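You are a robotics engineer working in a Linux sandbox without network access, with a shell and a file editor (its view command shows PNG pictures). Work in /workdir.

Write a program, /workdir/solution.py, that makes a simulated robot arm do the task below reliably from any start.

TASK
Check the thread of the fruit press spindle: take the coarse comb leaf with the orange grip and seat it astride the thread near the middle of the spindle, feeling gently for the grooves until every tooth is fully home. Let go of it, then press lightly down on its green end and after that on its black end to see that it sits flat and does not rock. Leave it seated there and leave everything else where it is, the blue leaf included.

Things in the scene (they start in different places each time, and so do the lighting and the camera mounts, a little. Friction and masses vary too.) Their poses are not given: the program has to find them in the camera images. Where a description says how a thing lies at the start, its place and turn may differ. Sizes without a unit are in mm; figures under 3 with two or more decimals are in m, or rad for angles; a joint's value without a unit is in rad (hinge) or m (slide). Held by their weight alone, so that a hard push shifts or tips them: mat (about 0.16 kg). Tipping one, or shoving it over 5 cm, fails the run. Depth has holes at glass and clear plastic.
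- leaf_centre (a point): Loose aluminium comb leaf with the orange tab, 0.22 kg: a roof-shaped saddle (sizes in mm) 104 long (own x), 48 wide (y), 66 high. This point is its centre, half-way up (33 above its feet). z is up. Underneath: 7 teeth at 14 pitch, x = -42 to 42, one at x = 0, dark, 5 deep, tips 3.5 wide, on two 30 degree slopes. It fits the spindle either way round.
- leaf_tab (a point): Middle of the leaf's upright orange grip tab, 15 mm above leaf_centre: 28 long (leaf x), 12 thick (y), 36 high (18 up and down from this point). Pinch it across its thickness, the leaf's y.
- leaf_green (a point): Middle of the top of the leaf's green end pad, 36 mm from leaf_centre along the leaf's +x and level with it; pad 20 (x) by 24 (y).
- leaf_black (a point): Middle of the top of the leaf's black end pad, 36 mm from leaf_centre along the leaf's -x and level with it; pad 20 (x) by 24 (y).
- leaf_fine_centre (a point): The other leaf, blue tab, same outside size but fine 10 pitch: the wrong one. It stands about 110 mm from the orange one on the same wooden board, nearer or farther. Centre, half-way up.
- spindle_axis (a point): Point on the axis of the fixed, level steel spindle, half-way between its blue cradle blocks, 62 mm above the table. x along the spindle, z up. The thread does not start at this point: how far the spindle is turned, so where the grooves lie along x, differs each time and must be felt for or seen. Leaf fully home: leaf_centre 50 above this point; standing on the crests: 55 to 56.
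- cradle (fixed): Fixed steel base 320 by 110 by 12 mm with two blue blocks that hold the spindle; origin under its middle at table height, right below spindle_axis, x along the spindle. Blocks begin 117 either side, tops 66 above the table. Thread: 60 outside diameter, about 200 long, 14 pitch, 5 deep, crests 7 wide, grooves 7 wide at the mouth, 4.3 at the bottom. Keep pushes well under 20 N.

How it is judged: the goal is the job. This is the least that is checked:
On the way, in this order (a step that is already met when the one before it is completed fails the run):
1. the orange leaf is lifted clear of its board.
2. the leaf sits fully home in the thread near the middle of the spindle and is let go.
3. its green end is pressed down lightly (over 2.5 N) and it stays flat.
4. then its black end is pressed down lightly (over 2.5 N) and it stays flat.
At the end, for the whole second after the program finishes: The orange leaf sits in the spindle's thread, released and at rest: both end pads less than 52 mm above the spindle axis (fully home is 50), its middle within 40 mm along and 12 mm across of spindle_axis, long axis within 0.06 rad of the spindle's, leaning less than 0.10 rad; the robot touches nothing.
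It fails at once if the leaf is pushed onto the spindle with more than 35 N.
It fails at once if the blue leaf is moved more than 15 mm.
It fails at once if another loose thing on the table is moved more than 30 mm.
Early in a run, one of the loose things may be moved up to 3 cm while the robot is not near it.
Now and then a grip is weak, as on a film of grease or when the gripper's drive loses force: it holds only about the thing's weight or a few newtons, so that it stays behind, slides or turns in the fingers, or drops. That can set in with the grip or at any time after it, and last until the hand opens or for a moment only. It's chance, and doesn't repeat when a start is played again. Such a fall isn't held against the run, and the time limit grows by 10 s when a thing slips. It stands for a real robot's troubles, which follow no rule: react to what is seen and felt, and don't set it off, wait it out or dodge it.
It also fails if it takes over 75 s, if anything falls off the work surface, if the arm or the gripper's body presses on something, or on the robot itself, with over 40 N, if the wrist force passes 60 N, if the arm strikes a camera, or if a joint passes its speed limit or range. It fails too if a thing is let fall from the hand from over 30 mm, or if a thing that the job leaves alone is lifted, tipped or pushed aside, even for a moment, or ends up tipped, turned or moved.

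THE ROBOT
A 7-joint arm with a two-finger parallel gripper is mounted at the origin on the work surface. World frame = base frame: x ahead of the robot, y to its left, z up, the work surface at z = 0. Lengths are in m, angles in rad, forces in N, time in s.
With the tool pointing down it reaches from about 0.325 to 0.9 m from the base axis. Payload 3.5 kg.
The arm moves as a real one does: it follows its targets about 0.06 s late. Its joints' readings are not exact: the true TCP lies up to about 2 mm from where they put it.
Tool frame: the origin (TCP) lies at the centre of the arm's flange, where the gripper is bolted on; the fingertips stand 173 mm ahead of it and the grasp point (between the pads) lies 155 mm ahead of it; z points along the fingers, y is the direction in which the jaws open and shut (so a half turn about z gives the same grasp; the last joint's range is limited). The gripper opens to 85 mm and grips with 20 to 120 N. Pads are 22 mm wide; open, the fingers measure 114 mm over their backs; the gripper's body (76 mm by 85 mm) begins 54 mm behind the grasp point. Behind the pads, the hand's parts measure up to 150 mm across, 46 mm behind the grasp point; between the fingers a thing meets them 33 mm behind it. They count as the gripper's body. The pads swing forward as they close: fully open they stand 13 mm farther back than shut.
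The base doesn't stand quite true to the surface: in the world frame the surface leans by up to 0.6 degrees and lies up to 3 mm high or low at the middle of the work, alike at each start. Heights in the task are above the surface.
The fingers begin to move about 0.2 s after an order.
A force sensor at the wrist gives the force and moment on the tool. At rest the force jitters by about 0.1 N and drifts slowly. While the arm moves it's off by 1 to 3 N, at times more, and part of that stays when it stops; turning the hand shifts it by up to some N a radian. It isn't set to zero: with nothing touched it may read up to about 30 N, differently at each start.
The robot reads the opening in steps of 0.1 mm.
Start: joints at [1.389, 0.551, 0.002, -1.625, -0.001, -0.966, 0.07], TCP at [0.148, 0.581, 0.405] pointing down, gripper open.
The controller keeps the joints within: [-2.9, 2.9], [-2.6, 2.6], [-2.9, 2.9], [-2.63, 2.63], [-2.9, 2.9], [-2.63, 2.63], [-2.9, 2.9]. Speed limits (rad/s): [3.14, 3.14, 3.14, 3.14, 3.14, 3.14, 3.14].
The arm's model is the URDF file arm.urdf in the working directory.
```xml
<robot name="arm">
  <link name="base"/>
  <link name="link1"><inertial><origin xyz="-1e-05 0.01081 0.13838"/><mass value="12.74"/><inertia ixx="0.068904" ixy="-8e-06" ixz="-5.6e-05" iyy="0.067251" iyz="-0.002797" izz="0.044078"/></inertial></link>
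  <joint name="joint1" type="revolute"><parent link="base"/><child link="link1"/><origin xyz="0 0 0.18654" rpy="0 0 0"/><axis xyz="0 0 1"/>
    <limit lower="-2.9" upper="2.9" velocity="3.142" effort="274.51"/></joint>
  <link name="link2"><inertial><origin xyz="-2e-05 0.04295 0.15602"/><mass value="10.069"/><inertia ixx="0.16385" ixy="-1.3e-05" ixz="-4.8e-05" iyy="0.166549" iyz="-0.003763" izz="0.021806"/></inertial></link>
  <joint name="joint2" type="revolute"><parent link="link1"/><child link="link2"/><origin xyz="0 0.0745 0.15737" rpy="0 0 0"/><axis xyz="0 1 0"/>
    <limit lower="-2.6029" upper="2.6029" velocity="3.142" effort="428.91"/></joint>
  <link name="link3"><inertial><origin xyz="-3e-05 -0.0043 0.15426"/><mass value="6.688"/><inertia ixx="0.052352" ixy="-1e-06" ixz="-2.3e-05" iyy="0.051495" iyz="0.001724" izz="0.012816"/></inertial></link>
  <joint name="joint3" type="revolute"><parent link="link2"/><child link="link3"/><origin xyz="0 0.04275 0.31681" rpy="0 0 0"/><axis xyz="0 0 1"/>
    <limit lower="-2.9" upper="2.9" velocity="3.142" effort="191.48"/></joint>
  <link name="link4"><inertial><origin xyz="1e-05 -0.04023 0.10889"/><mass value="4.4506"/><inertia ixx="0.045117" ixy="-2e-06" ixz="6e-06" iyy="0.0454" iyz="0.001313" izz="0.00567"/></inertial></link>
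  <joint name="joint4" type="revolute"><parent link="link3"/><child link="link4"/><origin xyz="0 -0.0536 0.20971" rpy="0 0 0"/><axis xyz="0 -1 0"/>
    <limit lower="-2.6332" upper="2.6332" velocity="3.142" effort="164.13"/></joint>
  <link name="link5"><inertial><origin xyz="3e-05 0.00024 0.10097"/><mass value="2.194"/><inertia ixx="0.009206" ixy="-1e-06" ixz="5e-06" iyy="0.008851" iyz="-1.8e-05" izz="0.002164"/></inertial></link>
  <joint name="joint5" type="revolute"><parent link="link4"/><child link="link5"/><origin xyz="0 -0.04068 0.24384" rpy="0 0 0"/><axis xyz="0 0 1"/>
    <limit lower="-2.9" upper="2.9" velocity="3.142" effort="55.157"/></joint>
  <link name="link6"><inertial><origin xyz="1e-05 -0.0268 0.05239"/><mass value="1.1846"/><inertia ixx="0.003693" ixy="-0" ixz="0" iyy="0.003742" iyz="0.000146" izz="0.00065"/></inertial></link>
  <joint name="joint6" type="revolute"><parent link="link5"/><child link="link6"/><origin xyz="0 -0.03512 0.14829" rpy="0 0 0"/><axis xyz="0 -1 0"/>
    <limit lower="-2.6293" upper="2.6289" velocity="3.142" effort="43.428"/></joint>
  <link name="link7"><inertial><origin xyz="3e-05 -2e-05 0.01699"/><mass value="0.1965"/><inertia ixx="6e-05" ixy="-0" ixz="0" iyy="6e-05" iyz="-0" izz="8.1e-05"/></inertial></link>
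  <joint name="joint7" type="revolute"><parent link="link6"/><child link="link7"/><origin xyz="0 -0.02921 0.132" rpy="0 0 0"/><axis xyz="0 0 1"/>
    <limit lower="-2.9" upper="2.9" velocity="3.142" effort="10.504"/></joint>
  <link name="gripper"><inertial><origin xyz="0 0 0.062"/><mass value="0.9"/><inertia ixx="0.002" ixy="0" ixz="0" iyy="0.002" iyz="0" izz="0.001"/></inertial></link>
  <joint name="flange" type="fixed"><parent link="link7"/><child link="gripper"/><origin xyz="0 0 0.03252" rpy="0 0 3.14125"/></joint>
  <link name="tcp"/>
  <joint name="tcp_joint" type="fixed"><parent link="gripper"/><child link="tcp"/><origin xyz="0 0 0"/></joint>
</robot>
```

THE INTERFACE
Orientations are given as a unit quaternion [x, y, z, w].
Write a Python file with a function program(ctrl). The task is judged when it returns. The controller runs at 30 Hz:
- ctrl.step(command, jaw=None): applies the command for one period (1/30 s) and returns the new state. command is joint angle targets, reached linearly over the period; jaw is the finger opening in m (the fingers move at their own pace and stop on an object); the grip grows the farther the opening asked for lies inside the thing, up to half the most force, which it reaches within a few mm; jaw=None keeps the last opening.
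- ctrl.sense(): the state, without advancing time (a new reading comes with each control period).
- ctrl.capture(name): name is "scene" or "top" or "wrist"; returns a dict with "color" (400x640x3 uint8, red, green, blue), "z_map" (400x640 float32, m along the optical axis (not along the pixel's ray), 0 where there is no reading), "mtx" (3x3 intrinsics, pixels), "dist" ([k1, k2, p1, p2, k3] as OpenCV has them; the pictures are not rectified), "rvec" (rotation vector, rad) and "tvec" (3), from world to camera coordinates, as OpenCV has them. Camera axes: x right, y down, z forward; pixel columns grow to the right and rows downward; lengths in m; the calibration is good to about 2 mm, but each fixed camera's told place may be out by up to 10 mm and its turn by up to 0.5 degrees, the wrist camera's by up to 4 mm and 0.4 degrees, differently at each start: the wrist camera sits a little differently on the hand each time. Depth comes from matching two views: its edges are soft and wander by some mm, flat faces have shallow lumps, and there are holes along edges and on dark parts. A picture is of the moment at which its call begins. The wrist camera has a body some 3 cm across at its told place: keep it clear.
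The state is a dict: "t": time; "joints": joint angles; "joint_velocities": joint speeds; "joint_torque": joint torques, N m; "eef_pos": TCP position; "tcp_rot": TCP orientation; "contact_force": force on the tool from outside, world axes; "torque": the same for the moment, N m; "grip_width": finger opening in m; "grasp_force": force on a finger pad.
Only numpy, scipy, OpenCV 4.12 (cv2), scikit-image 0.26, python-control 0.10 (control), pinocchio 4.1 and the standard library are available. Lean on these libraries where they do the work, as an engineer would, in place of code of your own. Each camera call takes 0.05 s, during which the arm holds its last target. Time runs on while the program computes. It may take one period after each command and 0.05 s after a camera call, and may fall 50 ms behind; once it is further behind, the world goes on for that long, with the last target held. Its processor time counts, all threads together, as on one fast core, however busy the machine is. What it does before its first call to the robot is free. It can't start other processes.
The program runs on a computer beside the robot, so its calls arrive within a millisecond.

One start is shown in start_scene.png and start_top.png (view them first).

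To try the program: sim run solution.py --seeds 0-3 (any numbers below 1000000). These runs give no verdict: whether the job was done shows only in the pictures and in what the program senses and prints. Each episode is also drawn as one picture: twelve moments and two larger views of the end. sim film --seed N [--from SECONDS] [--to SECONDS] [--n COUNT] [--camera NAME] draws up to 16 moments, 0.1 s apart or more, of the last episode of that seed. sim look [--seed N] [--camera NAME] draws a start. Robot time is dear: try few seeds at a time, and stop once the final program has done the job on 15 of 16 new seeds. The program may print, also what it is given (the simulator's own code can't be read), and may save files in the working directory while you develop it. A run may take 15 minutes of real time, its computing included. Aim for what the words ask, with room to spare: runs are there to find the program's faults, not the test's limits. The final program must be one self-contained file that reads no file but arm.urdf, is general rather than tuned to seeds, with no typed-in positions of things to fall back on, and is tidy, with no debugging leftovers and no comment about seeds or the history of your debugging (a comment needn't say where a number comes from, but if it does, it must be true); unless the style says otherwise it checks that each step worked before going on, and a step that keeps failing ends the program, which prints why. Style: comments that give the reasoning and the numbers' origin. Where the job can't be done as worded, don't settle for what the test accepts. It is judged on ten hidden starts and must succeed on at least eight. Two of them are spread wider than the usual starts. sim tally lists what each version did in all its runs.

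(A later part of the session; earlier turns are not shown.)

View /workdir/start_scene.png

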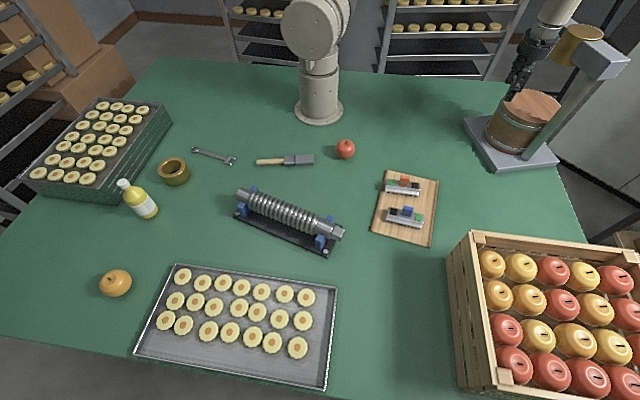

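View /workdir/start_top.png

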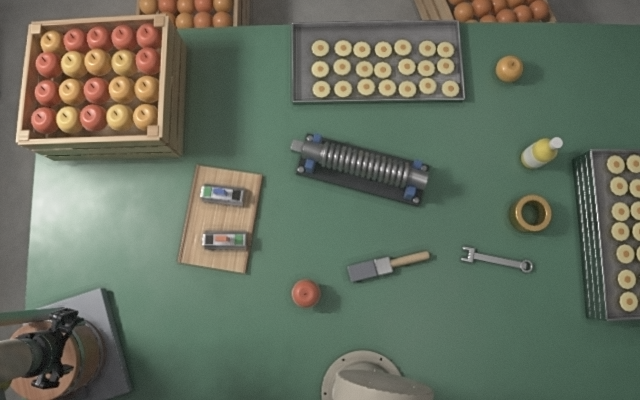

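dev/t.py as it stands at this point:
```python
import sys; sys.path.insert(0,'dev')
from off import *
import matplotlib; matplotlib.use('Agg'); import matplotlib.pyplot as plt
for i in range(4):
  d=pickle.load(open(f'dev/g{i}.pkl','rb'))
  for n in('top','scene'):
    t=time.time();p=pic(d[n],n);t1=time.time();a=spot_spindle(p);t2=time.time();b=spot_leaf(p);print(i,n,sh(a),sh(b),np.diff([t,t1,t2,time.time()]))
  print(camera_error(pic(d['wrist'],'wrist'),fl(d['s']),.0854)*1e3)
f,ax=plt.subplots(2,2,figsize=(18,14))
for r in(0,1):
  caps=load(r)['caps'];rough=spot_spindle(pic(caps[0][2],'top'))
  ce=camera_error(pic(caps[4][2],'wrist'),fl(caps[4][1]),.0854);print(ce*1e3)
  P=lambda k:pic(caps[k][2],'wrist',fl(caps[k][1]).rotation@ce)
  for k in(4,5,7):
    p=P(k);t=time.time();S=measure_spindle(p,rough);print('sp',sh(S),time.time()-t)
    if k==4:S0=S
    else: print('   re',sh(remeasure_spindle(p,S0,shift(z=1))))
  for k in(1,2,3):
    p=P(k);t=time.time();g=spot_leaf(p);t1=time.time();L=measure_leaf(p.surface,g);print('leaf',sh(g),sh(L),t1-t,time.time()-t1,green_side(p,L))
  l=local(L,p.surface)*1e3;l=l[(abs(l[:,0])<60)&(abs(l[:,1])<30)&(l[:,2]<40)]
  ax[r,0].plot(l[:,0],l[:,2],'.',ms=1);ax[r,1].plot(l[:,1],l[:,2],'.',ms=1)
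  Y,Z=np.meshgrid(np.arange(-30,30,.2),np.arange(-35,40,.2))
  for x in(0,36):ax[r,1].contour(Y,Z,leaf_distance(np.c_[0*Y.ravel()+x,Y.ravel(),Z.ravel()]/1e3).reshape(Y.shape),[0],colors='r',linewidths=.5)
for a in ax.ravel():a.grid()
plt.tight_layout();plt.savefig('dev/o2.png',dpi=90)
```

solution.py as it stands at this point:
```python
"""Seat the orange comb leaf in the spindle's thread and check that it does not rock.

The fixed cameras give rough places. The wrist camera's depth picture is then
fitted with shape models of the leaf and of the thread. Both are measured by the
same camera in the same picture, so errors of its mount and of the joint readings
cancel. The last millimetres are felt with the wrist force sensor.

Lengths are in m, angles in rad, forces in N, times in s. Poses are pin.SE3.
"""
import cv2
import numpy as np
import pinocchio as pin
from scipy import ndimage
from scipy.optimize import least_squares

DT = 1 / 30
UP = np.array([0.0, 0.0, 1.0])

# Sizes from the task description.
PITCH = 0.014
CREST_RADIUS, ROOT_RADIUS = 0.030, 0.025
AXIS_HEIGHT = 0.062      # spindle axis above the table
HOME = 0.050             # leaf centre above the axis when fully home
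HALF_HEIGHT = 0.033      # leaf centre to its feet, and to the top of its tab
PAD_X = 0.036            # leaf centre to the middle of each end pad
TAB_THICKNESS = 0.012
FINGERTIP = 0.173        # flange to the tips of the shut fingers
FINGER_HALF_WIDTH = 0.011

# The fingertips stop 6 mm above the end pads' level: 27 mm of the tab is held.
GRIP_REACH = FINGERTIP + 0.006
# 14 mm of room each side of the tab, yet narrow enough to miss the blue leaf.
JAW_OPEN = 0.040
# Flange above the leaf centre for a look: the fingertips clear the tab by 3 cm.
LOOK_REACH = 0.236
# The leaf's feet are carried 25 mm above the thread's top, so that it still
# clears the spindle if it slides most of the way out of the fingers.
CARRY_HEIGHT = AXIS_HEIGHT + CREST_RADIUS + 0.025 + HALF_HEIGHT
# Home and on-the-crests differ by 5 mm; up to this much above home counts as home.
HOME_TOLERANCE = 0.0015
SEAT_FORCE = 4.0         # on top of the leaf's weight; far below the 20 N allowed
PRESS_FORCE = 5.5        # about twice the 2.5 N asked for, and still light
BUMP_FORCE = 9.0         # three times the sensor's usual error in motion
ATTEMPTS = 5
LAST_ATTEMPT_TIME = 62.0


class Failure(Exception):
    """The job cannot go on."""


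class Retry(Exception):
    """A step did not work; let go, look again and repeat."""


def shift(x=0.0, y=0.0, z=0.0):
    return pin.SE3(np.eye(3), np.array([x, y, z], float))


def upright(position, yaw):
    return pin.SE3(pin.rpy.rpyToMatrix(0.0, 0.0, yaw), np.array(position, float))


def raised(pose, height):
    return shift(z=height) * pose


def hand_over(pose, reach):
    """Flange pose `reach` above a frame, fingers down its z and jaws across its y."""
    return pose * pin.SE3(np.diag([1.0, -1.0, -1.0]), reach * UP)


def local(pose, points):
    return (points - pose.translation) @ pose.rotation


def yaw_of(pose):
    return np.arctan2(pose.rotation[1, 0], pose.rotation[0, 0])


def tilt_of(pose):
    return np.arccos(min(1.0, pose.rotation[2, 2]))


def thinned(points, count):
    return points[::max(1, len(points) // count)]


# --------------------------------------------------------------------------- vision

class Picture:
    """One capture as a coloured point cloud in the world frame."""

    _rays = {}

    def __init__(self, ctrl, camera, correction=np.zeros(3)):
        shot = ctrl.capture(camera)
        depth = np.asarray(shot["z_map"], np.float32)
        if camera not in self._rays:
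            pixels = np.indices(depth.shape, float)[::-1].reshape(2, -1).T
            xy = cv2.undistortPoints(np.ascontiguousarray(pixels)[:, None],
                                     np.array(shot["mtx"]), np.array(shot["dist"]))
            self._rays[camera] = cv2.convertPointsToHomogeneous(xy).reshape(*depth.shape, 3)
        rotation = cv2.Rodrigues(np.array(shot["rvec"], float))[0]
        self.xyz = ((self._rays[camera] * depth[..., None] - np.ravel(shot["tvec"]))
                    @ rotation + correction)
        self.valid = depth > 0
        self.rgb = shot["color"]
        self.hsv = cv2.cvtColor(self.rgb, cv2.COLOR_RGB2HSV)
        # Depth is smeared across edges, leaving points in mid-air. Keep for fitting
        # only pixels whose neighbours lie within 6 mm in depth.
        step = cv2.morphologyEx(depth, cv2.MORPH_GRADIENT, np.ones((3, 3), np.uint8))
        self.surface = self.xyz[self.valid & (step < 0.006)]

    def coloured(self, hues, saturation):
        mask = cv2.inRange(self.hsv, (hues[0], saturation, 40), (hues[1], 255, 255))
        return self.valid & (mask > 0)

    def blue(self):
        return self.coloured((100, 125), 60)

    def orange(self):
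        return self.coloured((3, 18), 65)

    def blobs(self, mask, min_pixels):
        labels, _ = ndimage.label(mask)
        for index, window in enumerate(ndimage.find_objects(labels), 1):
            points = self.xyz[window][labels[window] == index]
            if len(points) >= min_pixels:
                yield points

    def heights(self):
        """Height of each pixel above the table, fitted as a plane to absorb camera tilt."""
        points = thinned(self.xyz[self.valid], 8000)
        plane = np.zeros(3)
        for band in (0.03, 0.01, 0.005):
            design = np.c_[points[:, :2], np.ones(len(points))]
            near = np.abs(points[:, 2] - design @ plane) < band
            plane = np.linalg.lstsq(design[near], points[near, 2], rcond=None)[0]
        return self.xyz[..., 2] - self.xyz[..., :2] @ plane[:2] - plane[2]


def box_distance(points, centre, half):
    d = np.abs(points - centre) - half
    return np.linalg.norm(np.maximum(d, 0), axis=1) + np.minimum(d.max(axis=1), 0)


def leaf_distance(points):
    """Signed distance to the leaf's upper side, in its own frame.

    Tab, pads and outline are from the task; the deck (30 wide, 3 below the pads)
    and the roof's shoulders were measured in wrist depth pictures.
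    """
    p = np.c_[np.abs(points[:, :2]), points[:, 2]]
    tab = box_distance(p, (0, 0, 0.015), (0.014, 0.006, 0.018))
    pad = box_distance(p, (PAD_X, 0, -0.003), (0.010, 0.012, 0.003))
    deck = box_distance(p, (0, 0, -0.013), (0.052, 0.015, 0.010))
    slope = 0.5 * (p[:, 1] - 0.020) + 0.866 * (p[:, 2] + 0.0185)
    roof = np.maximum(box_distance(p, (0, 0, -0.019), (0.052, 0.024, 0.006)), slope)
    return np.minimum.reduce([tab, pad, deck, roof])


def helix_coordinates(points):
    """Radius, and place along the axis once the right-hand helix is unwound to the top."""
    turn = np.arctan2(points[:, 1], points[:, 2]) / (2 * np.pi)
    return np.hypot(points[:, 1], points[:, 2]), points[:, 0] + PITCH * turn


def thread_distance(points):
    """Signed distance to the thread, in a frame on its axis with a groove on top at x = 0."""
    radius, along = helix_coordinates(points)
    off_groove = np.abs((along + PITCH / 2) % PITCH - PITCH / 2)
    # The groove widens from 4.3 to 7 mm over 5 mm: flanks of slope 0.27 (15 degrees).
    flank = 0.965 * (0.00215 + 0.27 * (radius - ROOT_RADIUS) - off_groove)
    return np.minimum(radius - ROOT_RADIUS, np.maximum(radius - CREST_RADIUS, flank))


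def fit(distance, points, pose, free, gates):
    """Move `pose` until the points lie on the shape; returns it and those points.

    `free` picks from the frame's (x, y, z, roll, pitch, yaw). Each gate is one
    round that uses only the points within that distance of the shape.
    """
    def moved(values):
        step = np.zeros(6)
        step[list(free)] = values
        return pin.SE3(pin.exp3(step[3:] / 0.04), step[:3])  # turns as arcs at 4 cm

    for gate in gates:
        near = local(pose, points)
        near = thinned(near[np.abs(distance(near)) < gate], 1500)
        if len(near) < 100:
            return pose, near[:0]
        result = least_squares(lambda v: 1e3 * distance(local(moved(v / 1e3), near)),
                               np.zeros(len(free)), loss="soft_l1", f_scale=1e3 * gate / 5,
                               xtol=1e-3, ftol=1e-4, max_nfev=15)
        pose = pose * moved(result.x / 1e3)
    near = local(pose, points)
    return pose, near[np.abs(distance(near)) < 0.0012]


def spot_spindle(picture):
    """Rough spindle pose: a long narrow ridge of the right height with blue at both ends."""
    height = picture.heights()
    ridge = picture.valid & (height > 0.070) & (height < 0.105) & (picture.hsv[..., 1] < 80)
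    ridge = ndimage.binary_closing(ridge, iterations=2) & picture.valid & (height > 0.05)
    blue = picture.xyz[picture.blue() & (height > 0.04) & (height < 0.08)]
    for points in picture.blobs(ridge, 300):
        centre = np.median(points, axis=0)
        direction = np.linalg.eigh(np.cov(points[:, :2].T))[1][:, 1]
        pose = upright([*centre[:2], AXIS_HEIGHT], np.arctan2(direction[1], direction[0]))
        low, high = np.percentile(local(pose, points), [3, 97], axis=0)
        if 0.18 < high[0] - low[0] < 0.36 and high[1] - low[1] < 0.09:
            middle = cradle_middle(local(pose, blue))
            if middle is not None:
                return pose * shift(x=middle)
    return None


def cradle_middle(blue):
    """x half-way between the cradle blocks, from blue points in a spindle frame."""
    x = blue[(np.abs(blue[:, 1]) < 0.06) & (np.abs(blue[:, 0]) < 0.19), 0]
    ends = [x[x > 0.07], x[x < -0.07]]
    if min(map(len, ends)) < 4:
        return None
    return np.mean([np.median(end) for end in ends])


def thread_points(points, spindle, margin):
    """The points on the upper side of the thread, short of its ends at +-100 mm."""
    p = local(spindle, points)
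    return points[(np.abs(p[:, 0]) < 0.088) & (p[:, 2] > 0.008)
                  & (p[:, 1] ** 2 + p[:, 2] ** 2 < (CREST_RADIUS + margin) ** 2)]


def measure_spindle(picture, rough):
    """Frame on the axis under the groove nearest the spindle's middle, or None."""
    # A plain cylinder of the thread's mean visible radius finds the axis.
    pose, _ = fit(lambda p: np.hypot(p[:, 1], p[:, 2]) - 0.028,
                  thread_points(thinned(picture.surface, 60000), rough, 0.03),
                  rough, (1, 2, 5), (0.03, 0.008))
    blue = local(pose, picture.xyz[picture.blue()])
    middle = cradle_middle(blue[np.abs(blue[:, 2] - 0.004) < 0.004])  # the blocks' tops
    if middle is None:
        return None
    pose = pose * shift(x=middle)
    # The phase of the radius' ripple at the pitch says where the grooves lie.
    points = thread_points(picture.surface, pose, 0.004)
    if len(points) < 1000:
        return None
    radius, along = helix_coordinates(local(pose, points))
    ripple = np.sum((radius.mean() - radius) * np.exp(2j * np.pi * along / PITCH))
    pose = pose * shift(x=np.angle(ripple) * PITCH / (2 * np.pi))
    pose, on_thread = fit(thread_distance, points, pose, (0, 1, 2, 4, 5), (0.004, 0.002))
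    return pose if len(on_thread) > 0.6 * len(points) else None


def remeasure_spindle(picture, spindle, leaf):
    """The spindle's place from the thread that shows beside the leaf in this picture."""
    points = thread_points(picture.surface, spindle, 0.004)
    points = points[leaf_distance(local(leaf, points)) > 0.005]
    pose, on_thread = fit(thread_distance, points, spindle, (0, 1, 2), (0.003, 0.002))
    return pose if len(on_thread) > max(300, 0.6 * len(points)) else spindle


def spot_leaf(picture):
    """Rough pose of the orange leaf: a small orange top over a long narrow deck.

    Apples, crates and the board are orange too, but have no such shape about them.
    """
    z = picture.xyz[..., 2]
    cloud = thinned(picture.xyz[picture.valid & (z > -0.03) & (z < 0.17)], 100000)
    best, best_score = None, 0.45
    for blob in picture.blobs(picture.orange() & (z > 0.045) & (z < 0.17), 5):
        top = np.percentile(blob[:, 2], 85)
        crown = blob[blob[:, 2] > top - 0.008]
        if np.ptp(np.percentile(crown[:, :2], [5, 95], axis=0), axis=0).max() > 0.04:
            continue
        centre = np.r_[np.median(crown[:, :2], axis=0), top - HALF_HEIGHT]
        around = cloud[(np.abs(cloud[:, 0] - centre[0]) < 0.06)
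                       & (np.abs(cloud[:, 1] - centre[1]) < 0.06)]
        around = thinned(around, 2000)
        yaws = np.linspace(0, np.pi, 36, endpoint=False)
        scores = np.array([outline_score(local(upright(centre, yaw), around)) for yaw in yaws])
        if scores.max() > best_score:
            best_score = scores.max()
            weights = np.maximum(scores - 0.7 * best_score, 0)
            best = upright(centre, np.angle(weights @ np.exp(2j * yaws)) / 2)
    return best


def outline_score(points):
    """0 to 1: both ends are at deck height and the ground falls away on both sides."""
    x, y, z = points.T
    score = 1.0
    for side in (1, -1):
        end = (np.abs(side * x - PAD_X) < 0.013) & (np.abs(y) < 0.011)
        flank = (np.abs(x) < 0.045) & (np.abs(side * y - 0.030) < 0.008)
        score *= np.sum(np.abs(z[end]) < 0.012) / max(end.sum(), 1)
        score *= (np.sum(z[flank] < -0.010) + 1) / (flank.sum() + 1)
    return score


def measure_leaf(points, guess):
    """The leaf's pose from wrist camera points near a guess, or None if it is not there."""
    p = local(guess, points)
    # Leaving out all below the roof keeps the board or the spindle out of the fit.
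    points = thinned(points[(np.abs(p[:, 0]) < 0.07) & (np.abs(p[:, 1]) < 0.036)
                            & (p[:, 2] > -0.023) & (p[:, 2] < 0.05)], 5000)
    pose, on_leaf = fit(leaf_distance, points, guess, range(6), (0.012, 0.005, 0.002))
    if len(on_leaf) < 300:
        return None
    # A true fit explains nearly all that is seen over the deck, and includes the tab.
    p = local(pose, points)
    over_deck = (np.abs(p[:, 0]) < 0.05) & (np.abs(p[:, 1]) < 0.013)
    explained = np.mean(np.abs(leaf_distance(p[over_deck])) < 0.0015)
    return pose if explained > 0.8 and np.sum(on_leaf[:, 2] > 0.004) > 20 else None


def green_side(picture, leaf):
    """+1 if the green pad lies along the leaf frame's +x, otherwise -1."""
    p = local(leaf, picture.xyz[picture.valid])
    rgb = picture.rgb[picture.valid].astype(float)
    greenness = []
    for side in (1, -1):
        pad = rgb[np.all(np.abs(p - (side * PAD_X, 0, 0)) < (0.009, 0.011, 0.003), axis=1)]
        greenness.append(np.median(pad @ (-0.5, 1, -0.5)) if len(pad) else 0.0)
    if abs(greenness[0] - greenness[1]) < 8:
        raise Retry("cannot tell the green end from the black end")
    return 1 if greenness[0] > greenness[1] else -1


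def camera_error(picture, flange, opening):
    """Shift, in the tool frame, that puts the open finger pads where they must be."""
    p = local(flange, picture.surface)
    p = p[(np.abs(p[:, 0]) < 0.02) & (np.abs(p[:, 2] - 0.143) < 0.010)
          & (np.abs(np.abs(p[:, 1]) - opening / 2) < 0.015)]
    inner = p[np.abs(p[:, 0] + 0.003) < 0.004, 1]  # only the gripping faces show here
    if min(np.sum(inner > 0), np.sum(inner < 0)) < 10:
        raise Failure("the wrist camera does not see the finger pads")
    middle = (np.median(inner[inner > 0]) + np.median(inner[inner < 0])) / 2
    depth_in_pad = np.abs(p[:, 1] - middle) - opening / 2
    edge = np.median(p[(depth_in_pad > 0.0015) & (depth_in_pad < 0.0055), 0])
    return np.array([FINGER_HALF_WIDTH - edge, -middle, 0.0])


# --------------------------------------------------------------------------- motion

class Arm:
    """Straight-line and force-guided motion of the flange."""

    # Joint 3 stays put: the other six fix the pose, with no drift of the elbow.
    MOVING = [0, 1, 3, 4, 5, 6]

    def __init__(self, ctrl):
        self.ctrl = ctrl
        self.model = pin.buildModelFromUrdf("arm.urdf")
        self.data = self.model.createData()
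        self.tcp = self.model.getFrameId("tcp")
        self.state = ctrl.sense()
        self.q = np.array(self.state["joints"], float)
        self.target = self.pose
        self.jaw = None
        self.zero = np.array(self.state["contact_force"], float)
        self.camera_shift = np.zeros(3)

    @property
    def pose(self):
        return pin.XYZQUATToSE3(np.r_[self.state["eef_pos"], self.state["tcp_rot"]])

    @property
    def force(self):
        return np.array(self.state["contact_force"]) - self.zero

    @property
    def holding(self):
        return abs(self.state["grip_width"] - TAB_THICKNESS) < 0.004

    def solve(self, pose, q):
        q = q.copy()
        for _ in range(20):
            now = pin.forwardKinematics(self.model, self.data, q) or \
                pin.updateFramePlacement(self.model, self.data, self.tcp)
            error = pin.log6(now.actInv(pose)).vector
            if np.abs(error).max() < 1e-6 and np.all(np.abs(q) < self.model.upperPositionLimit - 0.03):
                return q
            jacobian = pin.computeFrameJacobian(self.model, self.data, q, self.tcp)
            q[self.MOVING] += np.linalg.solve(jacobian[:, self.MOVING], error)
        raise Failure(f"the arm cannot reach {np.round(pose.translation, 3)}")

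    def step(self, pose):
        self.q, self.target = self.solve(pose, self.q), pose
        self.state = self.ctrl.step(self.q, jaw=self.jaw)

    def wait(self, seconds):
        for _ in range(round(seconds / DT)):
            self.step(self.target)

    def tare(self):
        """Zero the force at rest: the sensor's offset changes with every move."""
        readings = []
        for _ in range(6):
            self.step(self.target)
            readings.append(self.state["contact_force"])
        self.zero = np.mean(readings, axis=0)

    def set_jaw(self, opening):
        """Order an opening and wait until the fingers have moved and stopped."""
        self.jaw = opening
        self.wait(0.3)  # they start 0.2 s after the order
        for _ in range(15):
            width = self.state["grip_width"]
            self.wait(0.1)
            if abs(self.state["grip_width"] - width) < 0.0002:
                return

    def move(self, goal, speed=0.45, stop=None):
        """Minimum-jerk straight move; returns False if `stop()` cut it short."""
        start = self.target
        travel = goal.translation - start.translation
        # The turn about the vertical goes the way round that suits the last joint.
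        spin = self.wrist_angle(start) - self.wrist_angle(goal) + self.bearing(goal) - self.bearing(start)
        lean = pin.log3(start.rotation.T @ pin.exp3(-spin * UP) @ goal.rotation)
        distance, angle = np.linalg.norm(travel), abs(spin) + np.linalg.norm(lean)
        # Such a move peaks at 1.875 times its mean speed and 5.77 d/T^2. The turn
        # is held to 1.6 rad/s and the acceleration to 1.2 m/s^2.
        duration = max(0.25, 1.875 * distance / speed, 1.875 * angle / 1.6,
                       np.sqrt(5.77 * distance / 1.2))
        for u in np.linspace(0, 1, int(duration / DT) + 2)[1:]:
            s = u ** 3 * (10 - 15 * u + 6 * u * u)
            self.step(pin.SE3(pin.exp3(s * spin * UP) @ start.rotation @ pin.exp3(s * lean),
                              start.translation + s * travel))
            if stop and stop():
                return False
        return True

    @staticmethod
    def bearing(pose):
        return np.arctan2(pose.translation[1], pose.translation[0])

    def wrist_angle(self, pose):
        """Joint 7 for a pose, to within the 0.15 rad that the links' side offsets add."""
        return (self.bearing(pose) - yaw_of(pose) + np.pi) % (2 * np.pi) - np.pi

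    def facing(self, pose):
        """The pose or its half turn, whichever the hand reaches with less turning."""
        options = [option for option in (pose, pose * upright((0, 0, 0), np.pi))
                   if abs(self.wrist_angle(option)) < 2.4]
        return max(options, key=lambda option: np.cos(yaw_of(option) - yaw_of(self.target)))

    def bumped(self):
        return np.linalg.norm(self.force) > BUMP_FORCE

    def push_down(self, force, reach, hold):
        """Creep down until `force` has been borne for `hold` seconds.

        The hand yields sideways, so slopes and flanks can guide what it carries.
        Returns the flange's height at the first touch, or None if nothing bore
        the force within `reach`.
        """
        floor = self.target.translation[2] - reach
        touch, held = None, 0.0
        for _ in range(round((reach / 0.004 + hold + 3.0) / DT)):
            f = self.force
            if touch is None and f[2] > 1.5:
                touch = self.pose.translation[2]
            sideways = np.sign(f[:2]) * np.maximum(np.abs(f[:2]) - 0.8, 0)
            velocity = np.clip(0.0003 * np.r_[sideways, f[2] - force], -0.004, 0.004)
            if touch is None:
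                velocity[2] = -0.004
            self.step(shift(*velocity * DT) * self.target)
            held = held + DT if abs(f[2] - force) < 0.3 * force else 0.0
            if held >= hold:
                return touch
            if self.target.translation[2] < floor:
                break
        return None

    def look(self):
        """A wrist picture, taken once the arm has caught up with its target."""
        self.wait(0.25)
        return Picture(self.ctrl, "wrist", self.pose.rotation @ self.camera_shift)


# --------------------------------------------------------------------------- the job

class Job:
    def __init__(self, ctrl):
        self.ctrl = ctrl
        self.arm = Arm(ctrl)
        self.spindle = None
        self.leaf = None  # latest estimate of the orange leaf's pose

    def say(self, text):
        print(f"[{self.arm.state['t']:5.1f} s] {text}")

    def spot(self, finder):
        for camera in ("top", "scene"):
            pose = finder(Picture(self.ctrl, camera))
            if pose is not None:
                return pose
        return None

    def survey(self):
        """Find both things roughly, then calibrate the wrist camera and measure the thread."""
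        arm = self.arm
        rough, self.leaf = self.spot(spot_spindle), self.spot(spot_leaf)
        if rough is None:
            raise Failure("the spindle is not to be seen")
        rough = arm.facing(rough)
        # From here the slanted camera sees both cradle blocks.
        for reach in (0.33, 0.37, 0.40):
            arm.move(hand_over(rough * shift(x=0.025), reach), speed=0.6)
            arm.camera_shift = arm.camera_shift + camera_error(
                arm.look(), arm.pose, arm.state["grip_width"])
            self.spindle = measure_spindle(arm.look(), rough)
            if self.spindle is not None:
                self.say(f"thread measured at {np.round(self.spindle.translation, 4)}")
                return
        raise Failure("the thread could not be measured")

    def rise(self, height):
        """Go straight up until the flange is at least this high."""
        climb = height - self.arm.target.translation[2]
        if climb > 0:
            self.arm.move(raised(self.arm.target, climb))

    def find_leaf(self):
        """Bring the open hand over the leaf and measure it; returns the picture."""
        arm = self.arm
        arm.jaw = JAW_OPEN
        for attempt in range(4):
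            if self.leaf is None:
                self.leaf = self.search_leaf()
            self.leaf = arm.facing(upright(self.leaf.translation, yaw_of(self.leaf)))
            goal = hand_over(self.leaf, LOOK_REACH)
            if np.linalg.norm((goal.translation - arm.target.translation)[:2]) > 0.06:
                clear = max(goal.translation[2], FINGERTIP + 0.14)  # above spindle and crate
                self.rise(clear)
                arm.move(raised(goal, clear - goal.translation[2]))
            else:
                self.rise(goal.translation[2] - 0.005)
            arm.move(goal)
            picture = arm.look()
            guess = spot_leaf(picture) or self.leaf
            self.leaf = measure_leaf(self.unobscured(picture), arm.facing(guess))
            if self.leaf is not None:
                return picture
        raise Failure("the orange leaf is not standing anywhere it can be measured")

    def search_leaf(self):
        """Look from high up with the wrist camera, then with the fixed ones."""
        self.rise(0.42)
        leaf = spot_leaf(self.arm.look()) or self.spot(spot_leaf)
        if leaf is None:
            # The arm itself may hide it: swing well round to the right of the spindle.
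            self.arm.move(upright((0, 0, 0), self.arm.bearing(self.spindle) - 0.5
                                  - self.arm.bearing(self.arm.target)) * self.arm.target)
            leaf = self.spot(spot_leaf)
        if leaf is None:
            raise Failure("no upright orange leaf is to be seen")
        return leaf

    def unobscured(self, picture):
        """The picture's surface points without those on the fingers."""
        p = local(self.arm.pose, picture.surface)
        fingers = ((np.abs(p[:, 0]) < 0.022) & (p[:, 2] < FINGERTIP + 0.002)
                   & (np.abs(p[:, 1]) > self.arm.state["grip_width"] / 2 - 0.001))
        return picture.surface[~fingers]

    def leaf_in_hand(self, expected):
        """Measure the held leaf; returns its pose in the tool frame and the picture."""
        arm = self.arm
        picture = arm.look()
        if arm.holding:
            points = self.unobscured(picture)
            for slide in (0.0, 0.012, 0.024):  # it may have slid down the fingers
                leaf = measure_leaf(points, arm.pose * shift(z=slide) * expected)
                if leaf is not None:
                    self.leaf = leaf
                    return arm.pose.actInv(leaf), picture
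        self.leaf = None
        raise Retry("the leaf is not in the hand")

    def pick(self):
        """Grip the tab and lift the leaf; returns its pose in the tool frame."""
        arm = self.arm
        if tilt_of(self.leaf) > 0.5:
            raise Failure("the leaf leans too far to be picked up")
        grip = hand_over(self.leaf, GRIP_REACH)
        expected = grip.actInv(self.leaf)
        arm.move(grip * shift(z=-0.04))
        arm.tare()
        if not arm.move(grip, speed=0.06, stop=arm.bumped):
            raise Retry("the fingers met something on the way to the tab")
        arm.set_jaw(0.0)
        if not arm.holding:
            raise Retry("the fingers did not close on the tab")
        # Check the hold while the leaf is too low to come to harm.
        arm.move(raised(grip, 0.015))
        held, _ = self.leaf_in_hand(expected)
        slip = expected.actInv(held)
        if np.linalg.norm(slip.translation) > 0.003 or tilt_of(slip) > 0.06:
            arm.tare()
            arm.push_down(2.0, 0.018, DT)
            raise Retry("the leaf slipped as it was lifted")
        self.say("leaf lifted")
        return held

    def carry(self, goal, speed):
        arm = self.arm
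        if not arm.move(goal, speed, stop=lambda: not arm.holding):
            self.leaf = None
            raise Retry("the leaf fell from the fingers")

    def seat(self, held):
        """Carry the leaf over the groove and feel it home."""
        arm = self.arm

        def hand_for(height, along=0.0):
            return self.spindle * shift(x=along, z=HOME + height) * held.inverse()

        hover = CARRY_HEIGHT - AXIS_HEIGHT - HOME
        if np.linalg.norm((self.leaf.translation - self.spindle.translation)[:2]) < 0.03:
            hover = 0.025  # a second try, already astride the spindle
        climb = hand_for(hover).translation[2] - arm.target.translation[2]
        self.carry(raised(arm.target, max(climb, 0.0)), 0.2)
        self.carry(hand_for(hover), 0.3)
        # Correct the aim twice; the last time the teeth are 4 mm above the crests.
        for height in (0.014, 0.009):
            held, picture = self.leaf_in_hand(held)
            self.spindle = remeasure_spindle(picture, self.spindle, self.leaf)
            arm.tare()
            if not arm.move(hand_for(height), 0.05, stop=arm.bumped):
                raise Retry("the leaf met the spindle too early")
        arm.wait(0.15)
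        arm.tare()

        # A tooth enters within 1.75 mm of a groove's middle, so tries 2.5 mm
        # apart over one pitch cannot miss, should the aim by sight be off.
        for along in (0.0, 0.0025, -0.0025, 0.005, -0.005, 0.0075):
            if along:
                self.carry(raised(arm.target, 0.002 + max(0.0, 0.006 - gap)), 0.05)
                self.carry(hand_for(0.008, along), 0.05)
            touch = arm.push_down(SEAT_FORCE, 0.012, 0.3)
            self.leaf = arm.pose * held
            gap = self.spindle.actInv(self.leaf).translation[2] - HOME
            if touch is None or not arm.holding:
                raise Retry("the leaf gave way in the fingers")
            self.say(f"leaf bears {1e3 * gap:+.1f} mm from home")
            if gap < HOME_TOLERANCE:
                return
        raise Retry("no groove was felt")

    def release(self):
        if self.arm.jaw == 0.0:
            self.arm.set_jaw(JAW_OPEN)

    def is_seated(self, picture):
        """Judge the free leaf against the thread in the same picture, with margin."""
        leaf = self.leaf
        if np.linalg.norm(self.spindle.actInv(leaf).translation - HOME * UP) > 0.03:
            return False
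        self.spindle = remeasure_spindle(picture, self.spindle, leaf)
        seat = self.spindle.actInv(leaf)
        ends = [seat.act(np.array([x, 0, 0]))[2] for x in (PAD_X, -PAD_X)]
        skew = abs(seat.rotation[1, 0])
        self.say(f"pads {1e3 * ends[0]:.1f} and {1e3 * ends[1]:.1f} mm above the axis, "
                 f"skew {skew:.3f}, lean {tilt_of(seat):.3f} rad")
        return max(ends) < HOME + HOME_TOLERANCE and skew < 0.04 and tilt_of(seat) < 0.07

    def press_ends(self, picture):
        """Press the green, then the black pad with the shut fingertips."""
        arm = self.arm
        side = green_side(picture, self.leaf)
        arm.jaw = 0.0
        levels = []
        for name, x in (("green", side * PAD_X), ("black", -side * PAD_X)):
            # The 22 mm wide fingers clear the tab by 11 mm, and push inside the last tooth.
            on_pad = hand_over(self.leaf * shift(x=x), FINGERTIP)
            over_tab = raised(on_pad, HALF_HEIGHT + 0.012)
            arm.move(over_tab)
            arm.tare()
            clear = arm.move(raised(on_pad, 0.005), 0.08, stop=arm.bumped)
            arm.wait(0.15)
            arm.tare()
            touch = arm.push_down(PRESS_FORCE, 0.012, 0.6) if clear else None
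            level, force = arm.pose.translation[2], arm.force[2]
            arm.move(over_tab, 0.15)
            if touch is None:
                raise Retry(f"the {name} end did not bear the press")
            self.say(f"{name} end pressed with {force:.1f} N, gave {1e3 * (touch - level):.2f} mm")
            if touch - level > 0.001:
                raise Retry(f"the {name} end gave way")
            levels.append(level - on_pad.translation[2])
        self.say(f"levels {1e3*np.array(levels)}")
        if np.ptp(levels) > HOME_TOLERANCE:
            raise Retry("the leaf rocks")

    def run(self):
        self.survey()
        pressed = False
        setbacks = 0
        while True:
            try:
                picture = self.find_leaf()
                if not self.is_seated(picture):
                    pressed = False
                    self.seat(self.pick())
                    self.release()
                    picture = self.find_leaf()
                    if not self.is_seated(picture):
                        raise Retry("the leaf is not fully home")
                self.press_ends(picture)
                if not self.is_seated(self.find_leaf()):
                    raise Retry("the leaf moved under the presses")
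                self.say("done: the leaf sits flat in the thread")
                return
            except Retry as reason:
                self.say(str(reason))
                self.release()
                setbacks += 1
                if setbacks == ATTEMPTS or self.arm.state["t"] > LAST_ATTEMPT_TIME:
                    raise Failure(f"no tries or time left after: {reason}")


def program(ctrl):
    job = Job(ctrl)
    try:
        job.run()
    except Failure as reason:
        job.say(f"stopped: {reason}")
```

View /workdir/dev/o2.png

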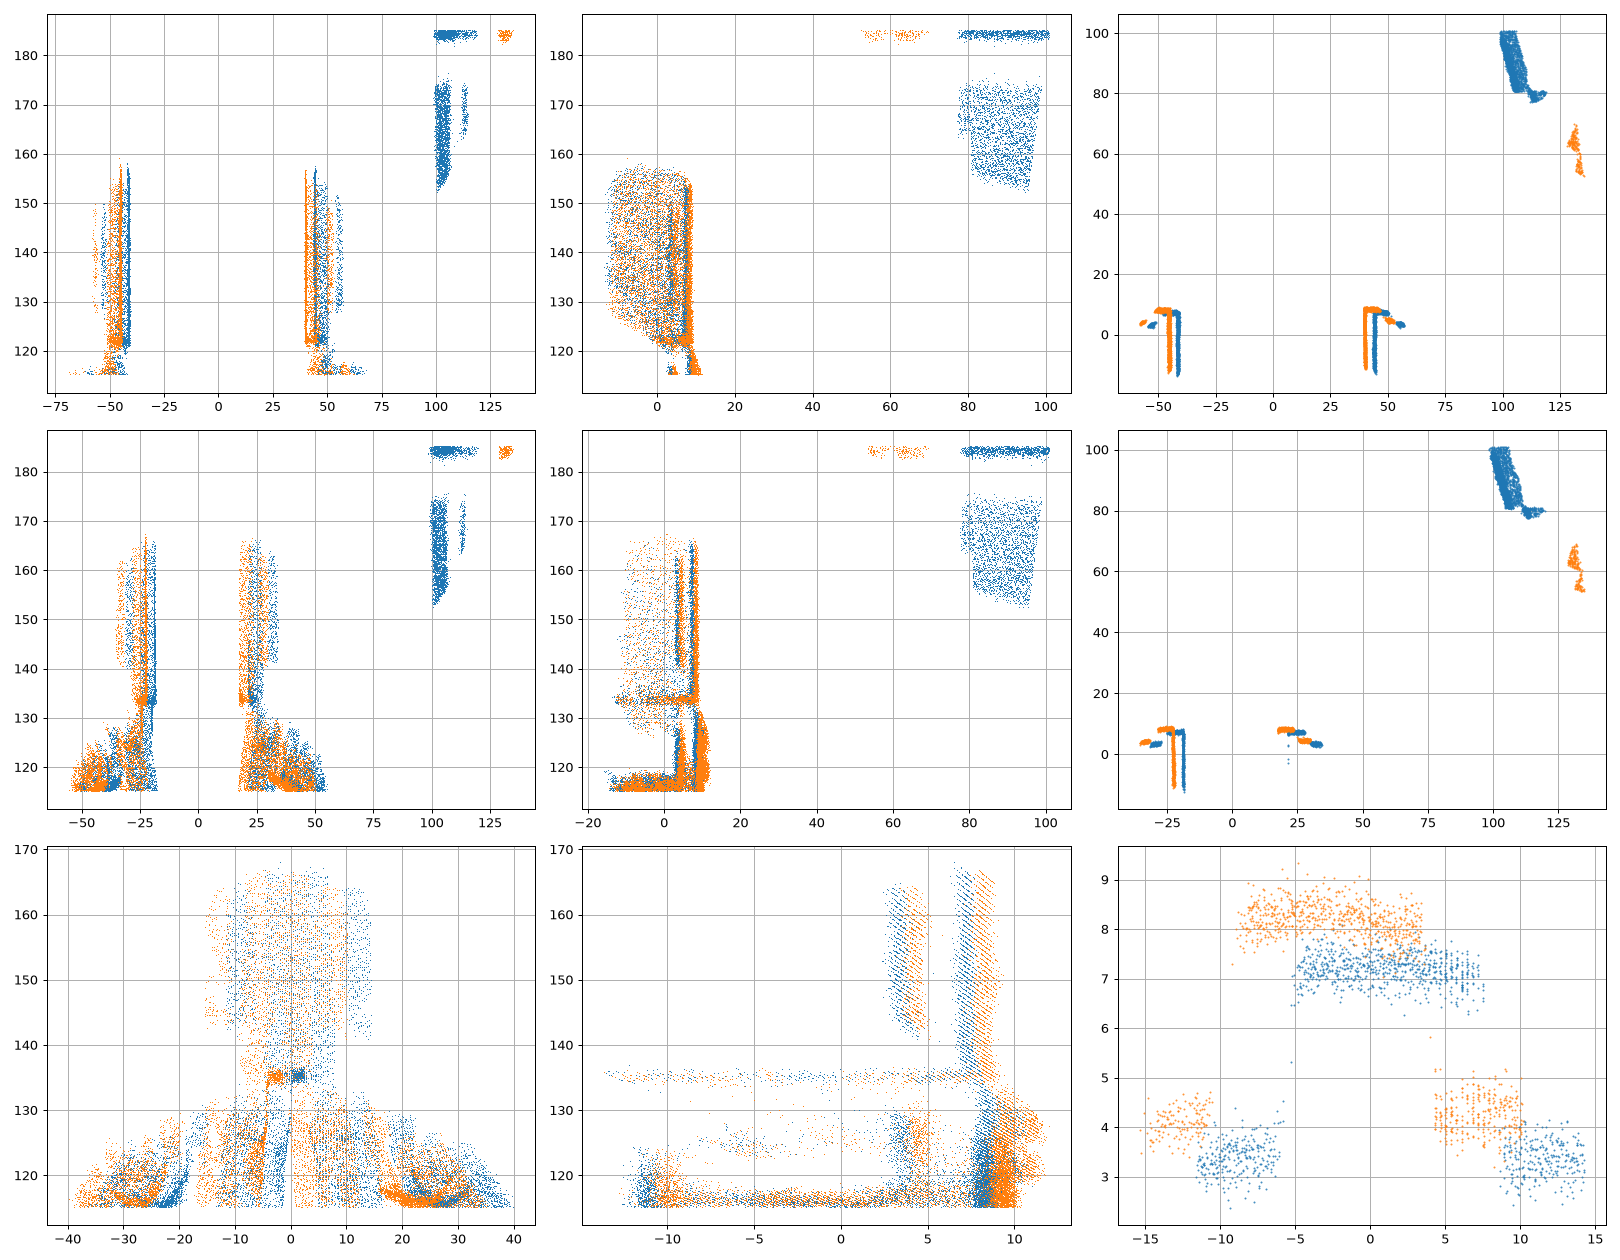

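```bash
cd /workdir; python3 - <<'E'
s=open('solution.py').read()
s=s.replace("""                       & (np.abs(cloud[:, 1] - centre[1]) < 0.06)]
""","""                       & (np.abs(cloud[:, 1] - centre[1]) < 0.06)]
        around = around[around[:, 2] < top + 0.01]  # the fingers may hang over it
""")
open('solution.py','w').write(s)
E
OMP_NUM_THREADS=1 python3 dev/t.py | tail -n +13
```

View /workdir/dev/o2.png

```text
[ 3.6319 -1.2924  0.    ]
sp [464.8277 -61.3052  60.2189   0.       0.0012   1.2349] 0.01930379867553711
sp [465.1937 -61.1135  60.5272  -0.       0.0009   1.2331] 0.02018880844116211
   re [465.1651 -61.084   60.5324   0.       0.0012   1.2349]
sp [471.2056 -47.9233  60.4196   0.      -0.0005   1.2339] 0.019716262817382812
   re [466.5576 -61.2256  60.3821   0.       0.0012   1.2349]
leaf [448.6379 405.9424  39.163    0.      -0.       1.2644] [447.8204 404.8537  38.5087   0.0181   0.003    1.2622] 0.013583183288574219 0.07447266578674316 -1
leaf [449.0879 407.0436  39.5502   0.      -0.       1.2598] [448.1035 405.2902  38.7632   0.0148   0.0024   1.2681] 0.015197992324829102 0.0687093734741211 -1
leaf [449.057  407.0003  39.539    0.      -0.       1.2662] [448.0917 405.3389  38.7645   0.0142   0.0026   1.265 ] 0.038405656814575195 0.06201767921447754 -1
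[2.7733 2.5363 0.    ]
sp [433.4623  15.1148  61.9105   0.      -0.0008   1.8856] 0.017931461334228516
sp [433.4928  15.5058  61.7365   0.      -0.0025   1.8842] 0.017937660217285156
   re [433.4915  15.5184  61.7635   0.      -0.0008   1.8856]
sp None 0.006129264831542969
   re [434.1171  15.6893  61.6358   0.      -0.0008   1.8856]
leaf [497.264  323.8568  39.804    0.       0.      -1.0479] [497.5106 322.0815  39.1407  -0.0063   0.0044  -1.0408] 0.09663009643554688 0.0574800968170166 -1
leaf [497.2078 323.8906  39.6523   0.       0.      -1.037 ] [497.301  322.5248  39.0414  -0.0041   0.0034  -1.0443] 0.06780242919921875 0.06654953956604004 -1
leaf [497.0981 323.8228  39.6555   0.       0.      -1.0321] [497.5338 322.655   39.0232  -0.0103   0.0021  -1.0471] 0.09185791015625 0.058074951171875 -1
```

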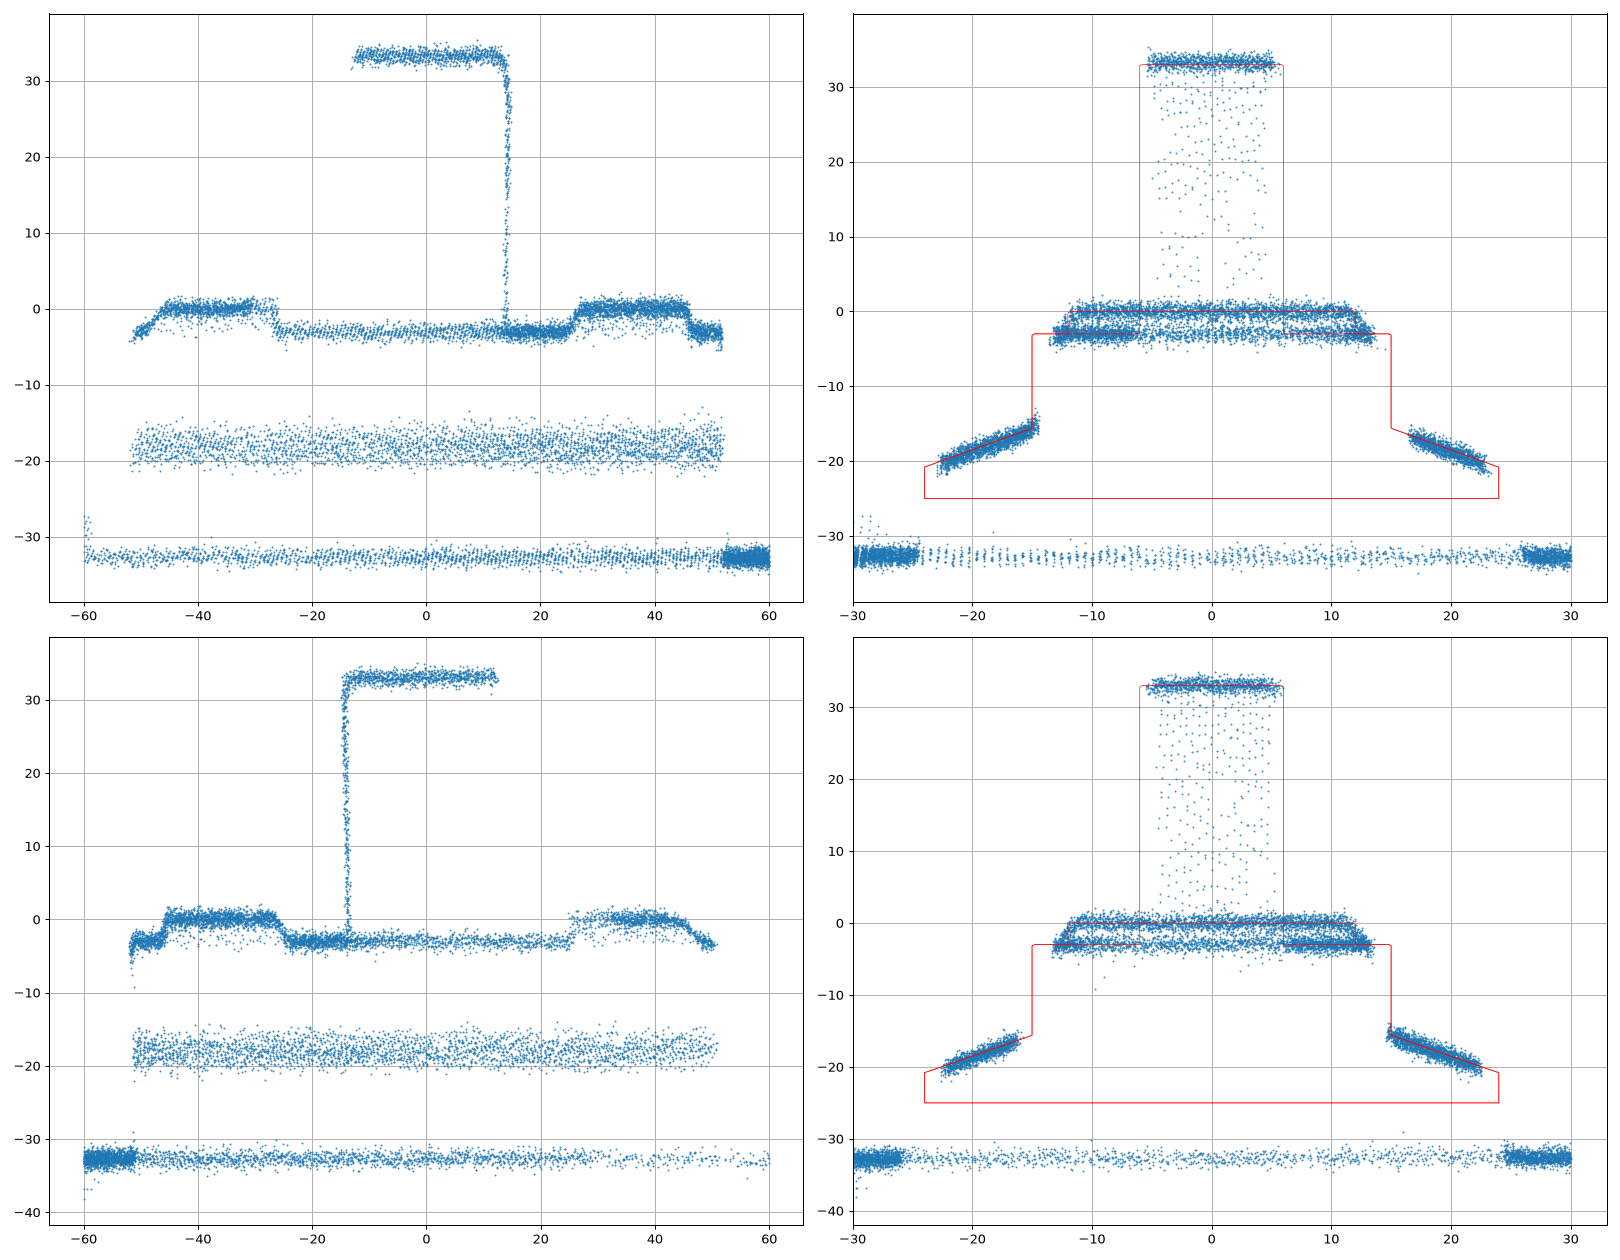

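```bash
cd /workdir; sed -i 's/(0.052, 0.015, 0.010)/(0.052, 0.014, 0.010)/; s/the deck (30 wide/the deck (28 wide/' solution.py; mkdir -p dev/old; mv dev/r?.pkl dev/old; cat solution.py dev/wrap.py > dev/run.py; sim run dev/run.py --seeds 0-1
```

```text
seed 0: ran (34.76 s, 0.42 s of it while the program computed)
  peaks (forces smoothed over 0.04 s; joint_speed as a share of its limit): {'wrist_N': 6.16, 'joint_speed': 0.45}
  printed:
    [  2.9 s] thread measured at [ 0.465  -0.0613  0.0602]
    [  8.7 s] leaf lifted
    [ 21.4 s] the leaf gave way in the fingers
    [ 23.0 s] pads 49.9 and 50.0 mm above the axis, skew 0.004, lean 0.033 rad
    [ 27.7 s] green end pressed with 6.2 N, gave 0.09 mm
    [ 32.3 s] black end pressed with 6.3 N, gave 0.07 mm
    [ 32.3 s] levels [-0.0984  0.2118]
    [ 33.3 s] pads 50.0 and 50.0 mm above the axis, skew 0.002, lean 0.022 rad
    [ 33.3 s] done: the leaf sits flat in the thread
    record 1
seed 1: ran (33.39 s, 0.46 s of it while the program computed)
  peaks (forces smoothed over 0.04 s; joint_speed as a share of its limit): {'wrist_N': 5.53, 'joint_speed': 0.6}
  printed:
    [  2.7 s] thread measured at [0.4336 0.0151 0.0619]
    [  7.9 s] leaf lifted
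    [ 19.7 s] the leaf gave way in the fingers
    [ 21.4 s] pads 49.8 and 49.8 mm above the axis, skew 0.000, lean 0.010 rad
    [ 26.1 s] green end pressed with 5.1 N, gave 0.09 mm
    [ 30.9 s] black end pressed with 5.6 N, gave 0.08 mm
    [ 30.9 s] levels [-0.4768 -0.6951]
    [ 31.9 s] pads 49.9 and 49.8 mm above the axis, skew 0.002, lean 0.025 rad
    [ 31.9 s] done: the leaf sits flat in the thread
    record 0
seed 0 drawn, picture: /workdir/pics/film_10_0.png
seed 1 drawn, picture: /workdir/pics/film_10_1.png
2 run
```

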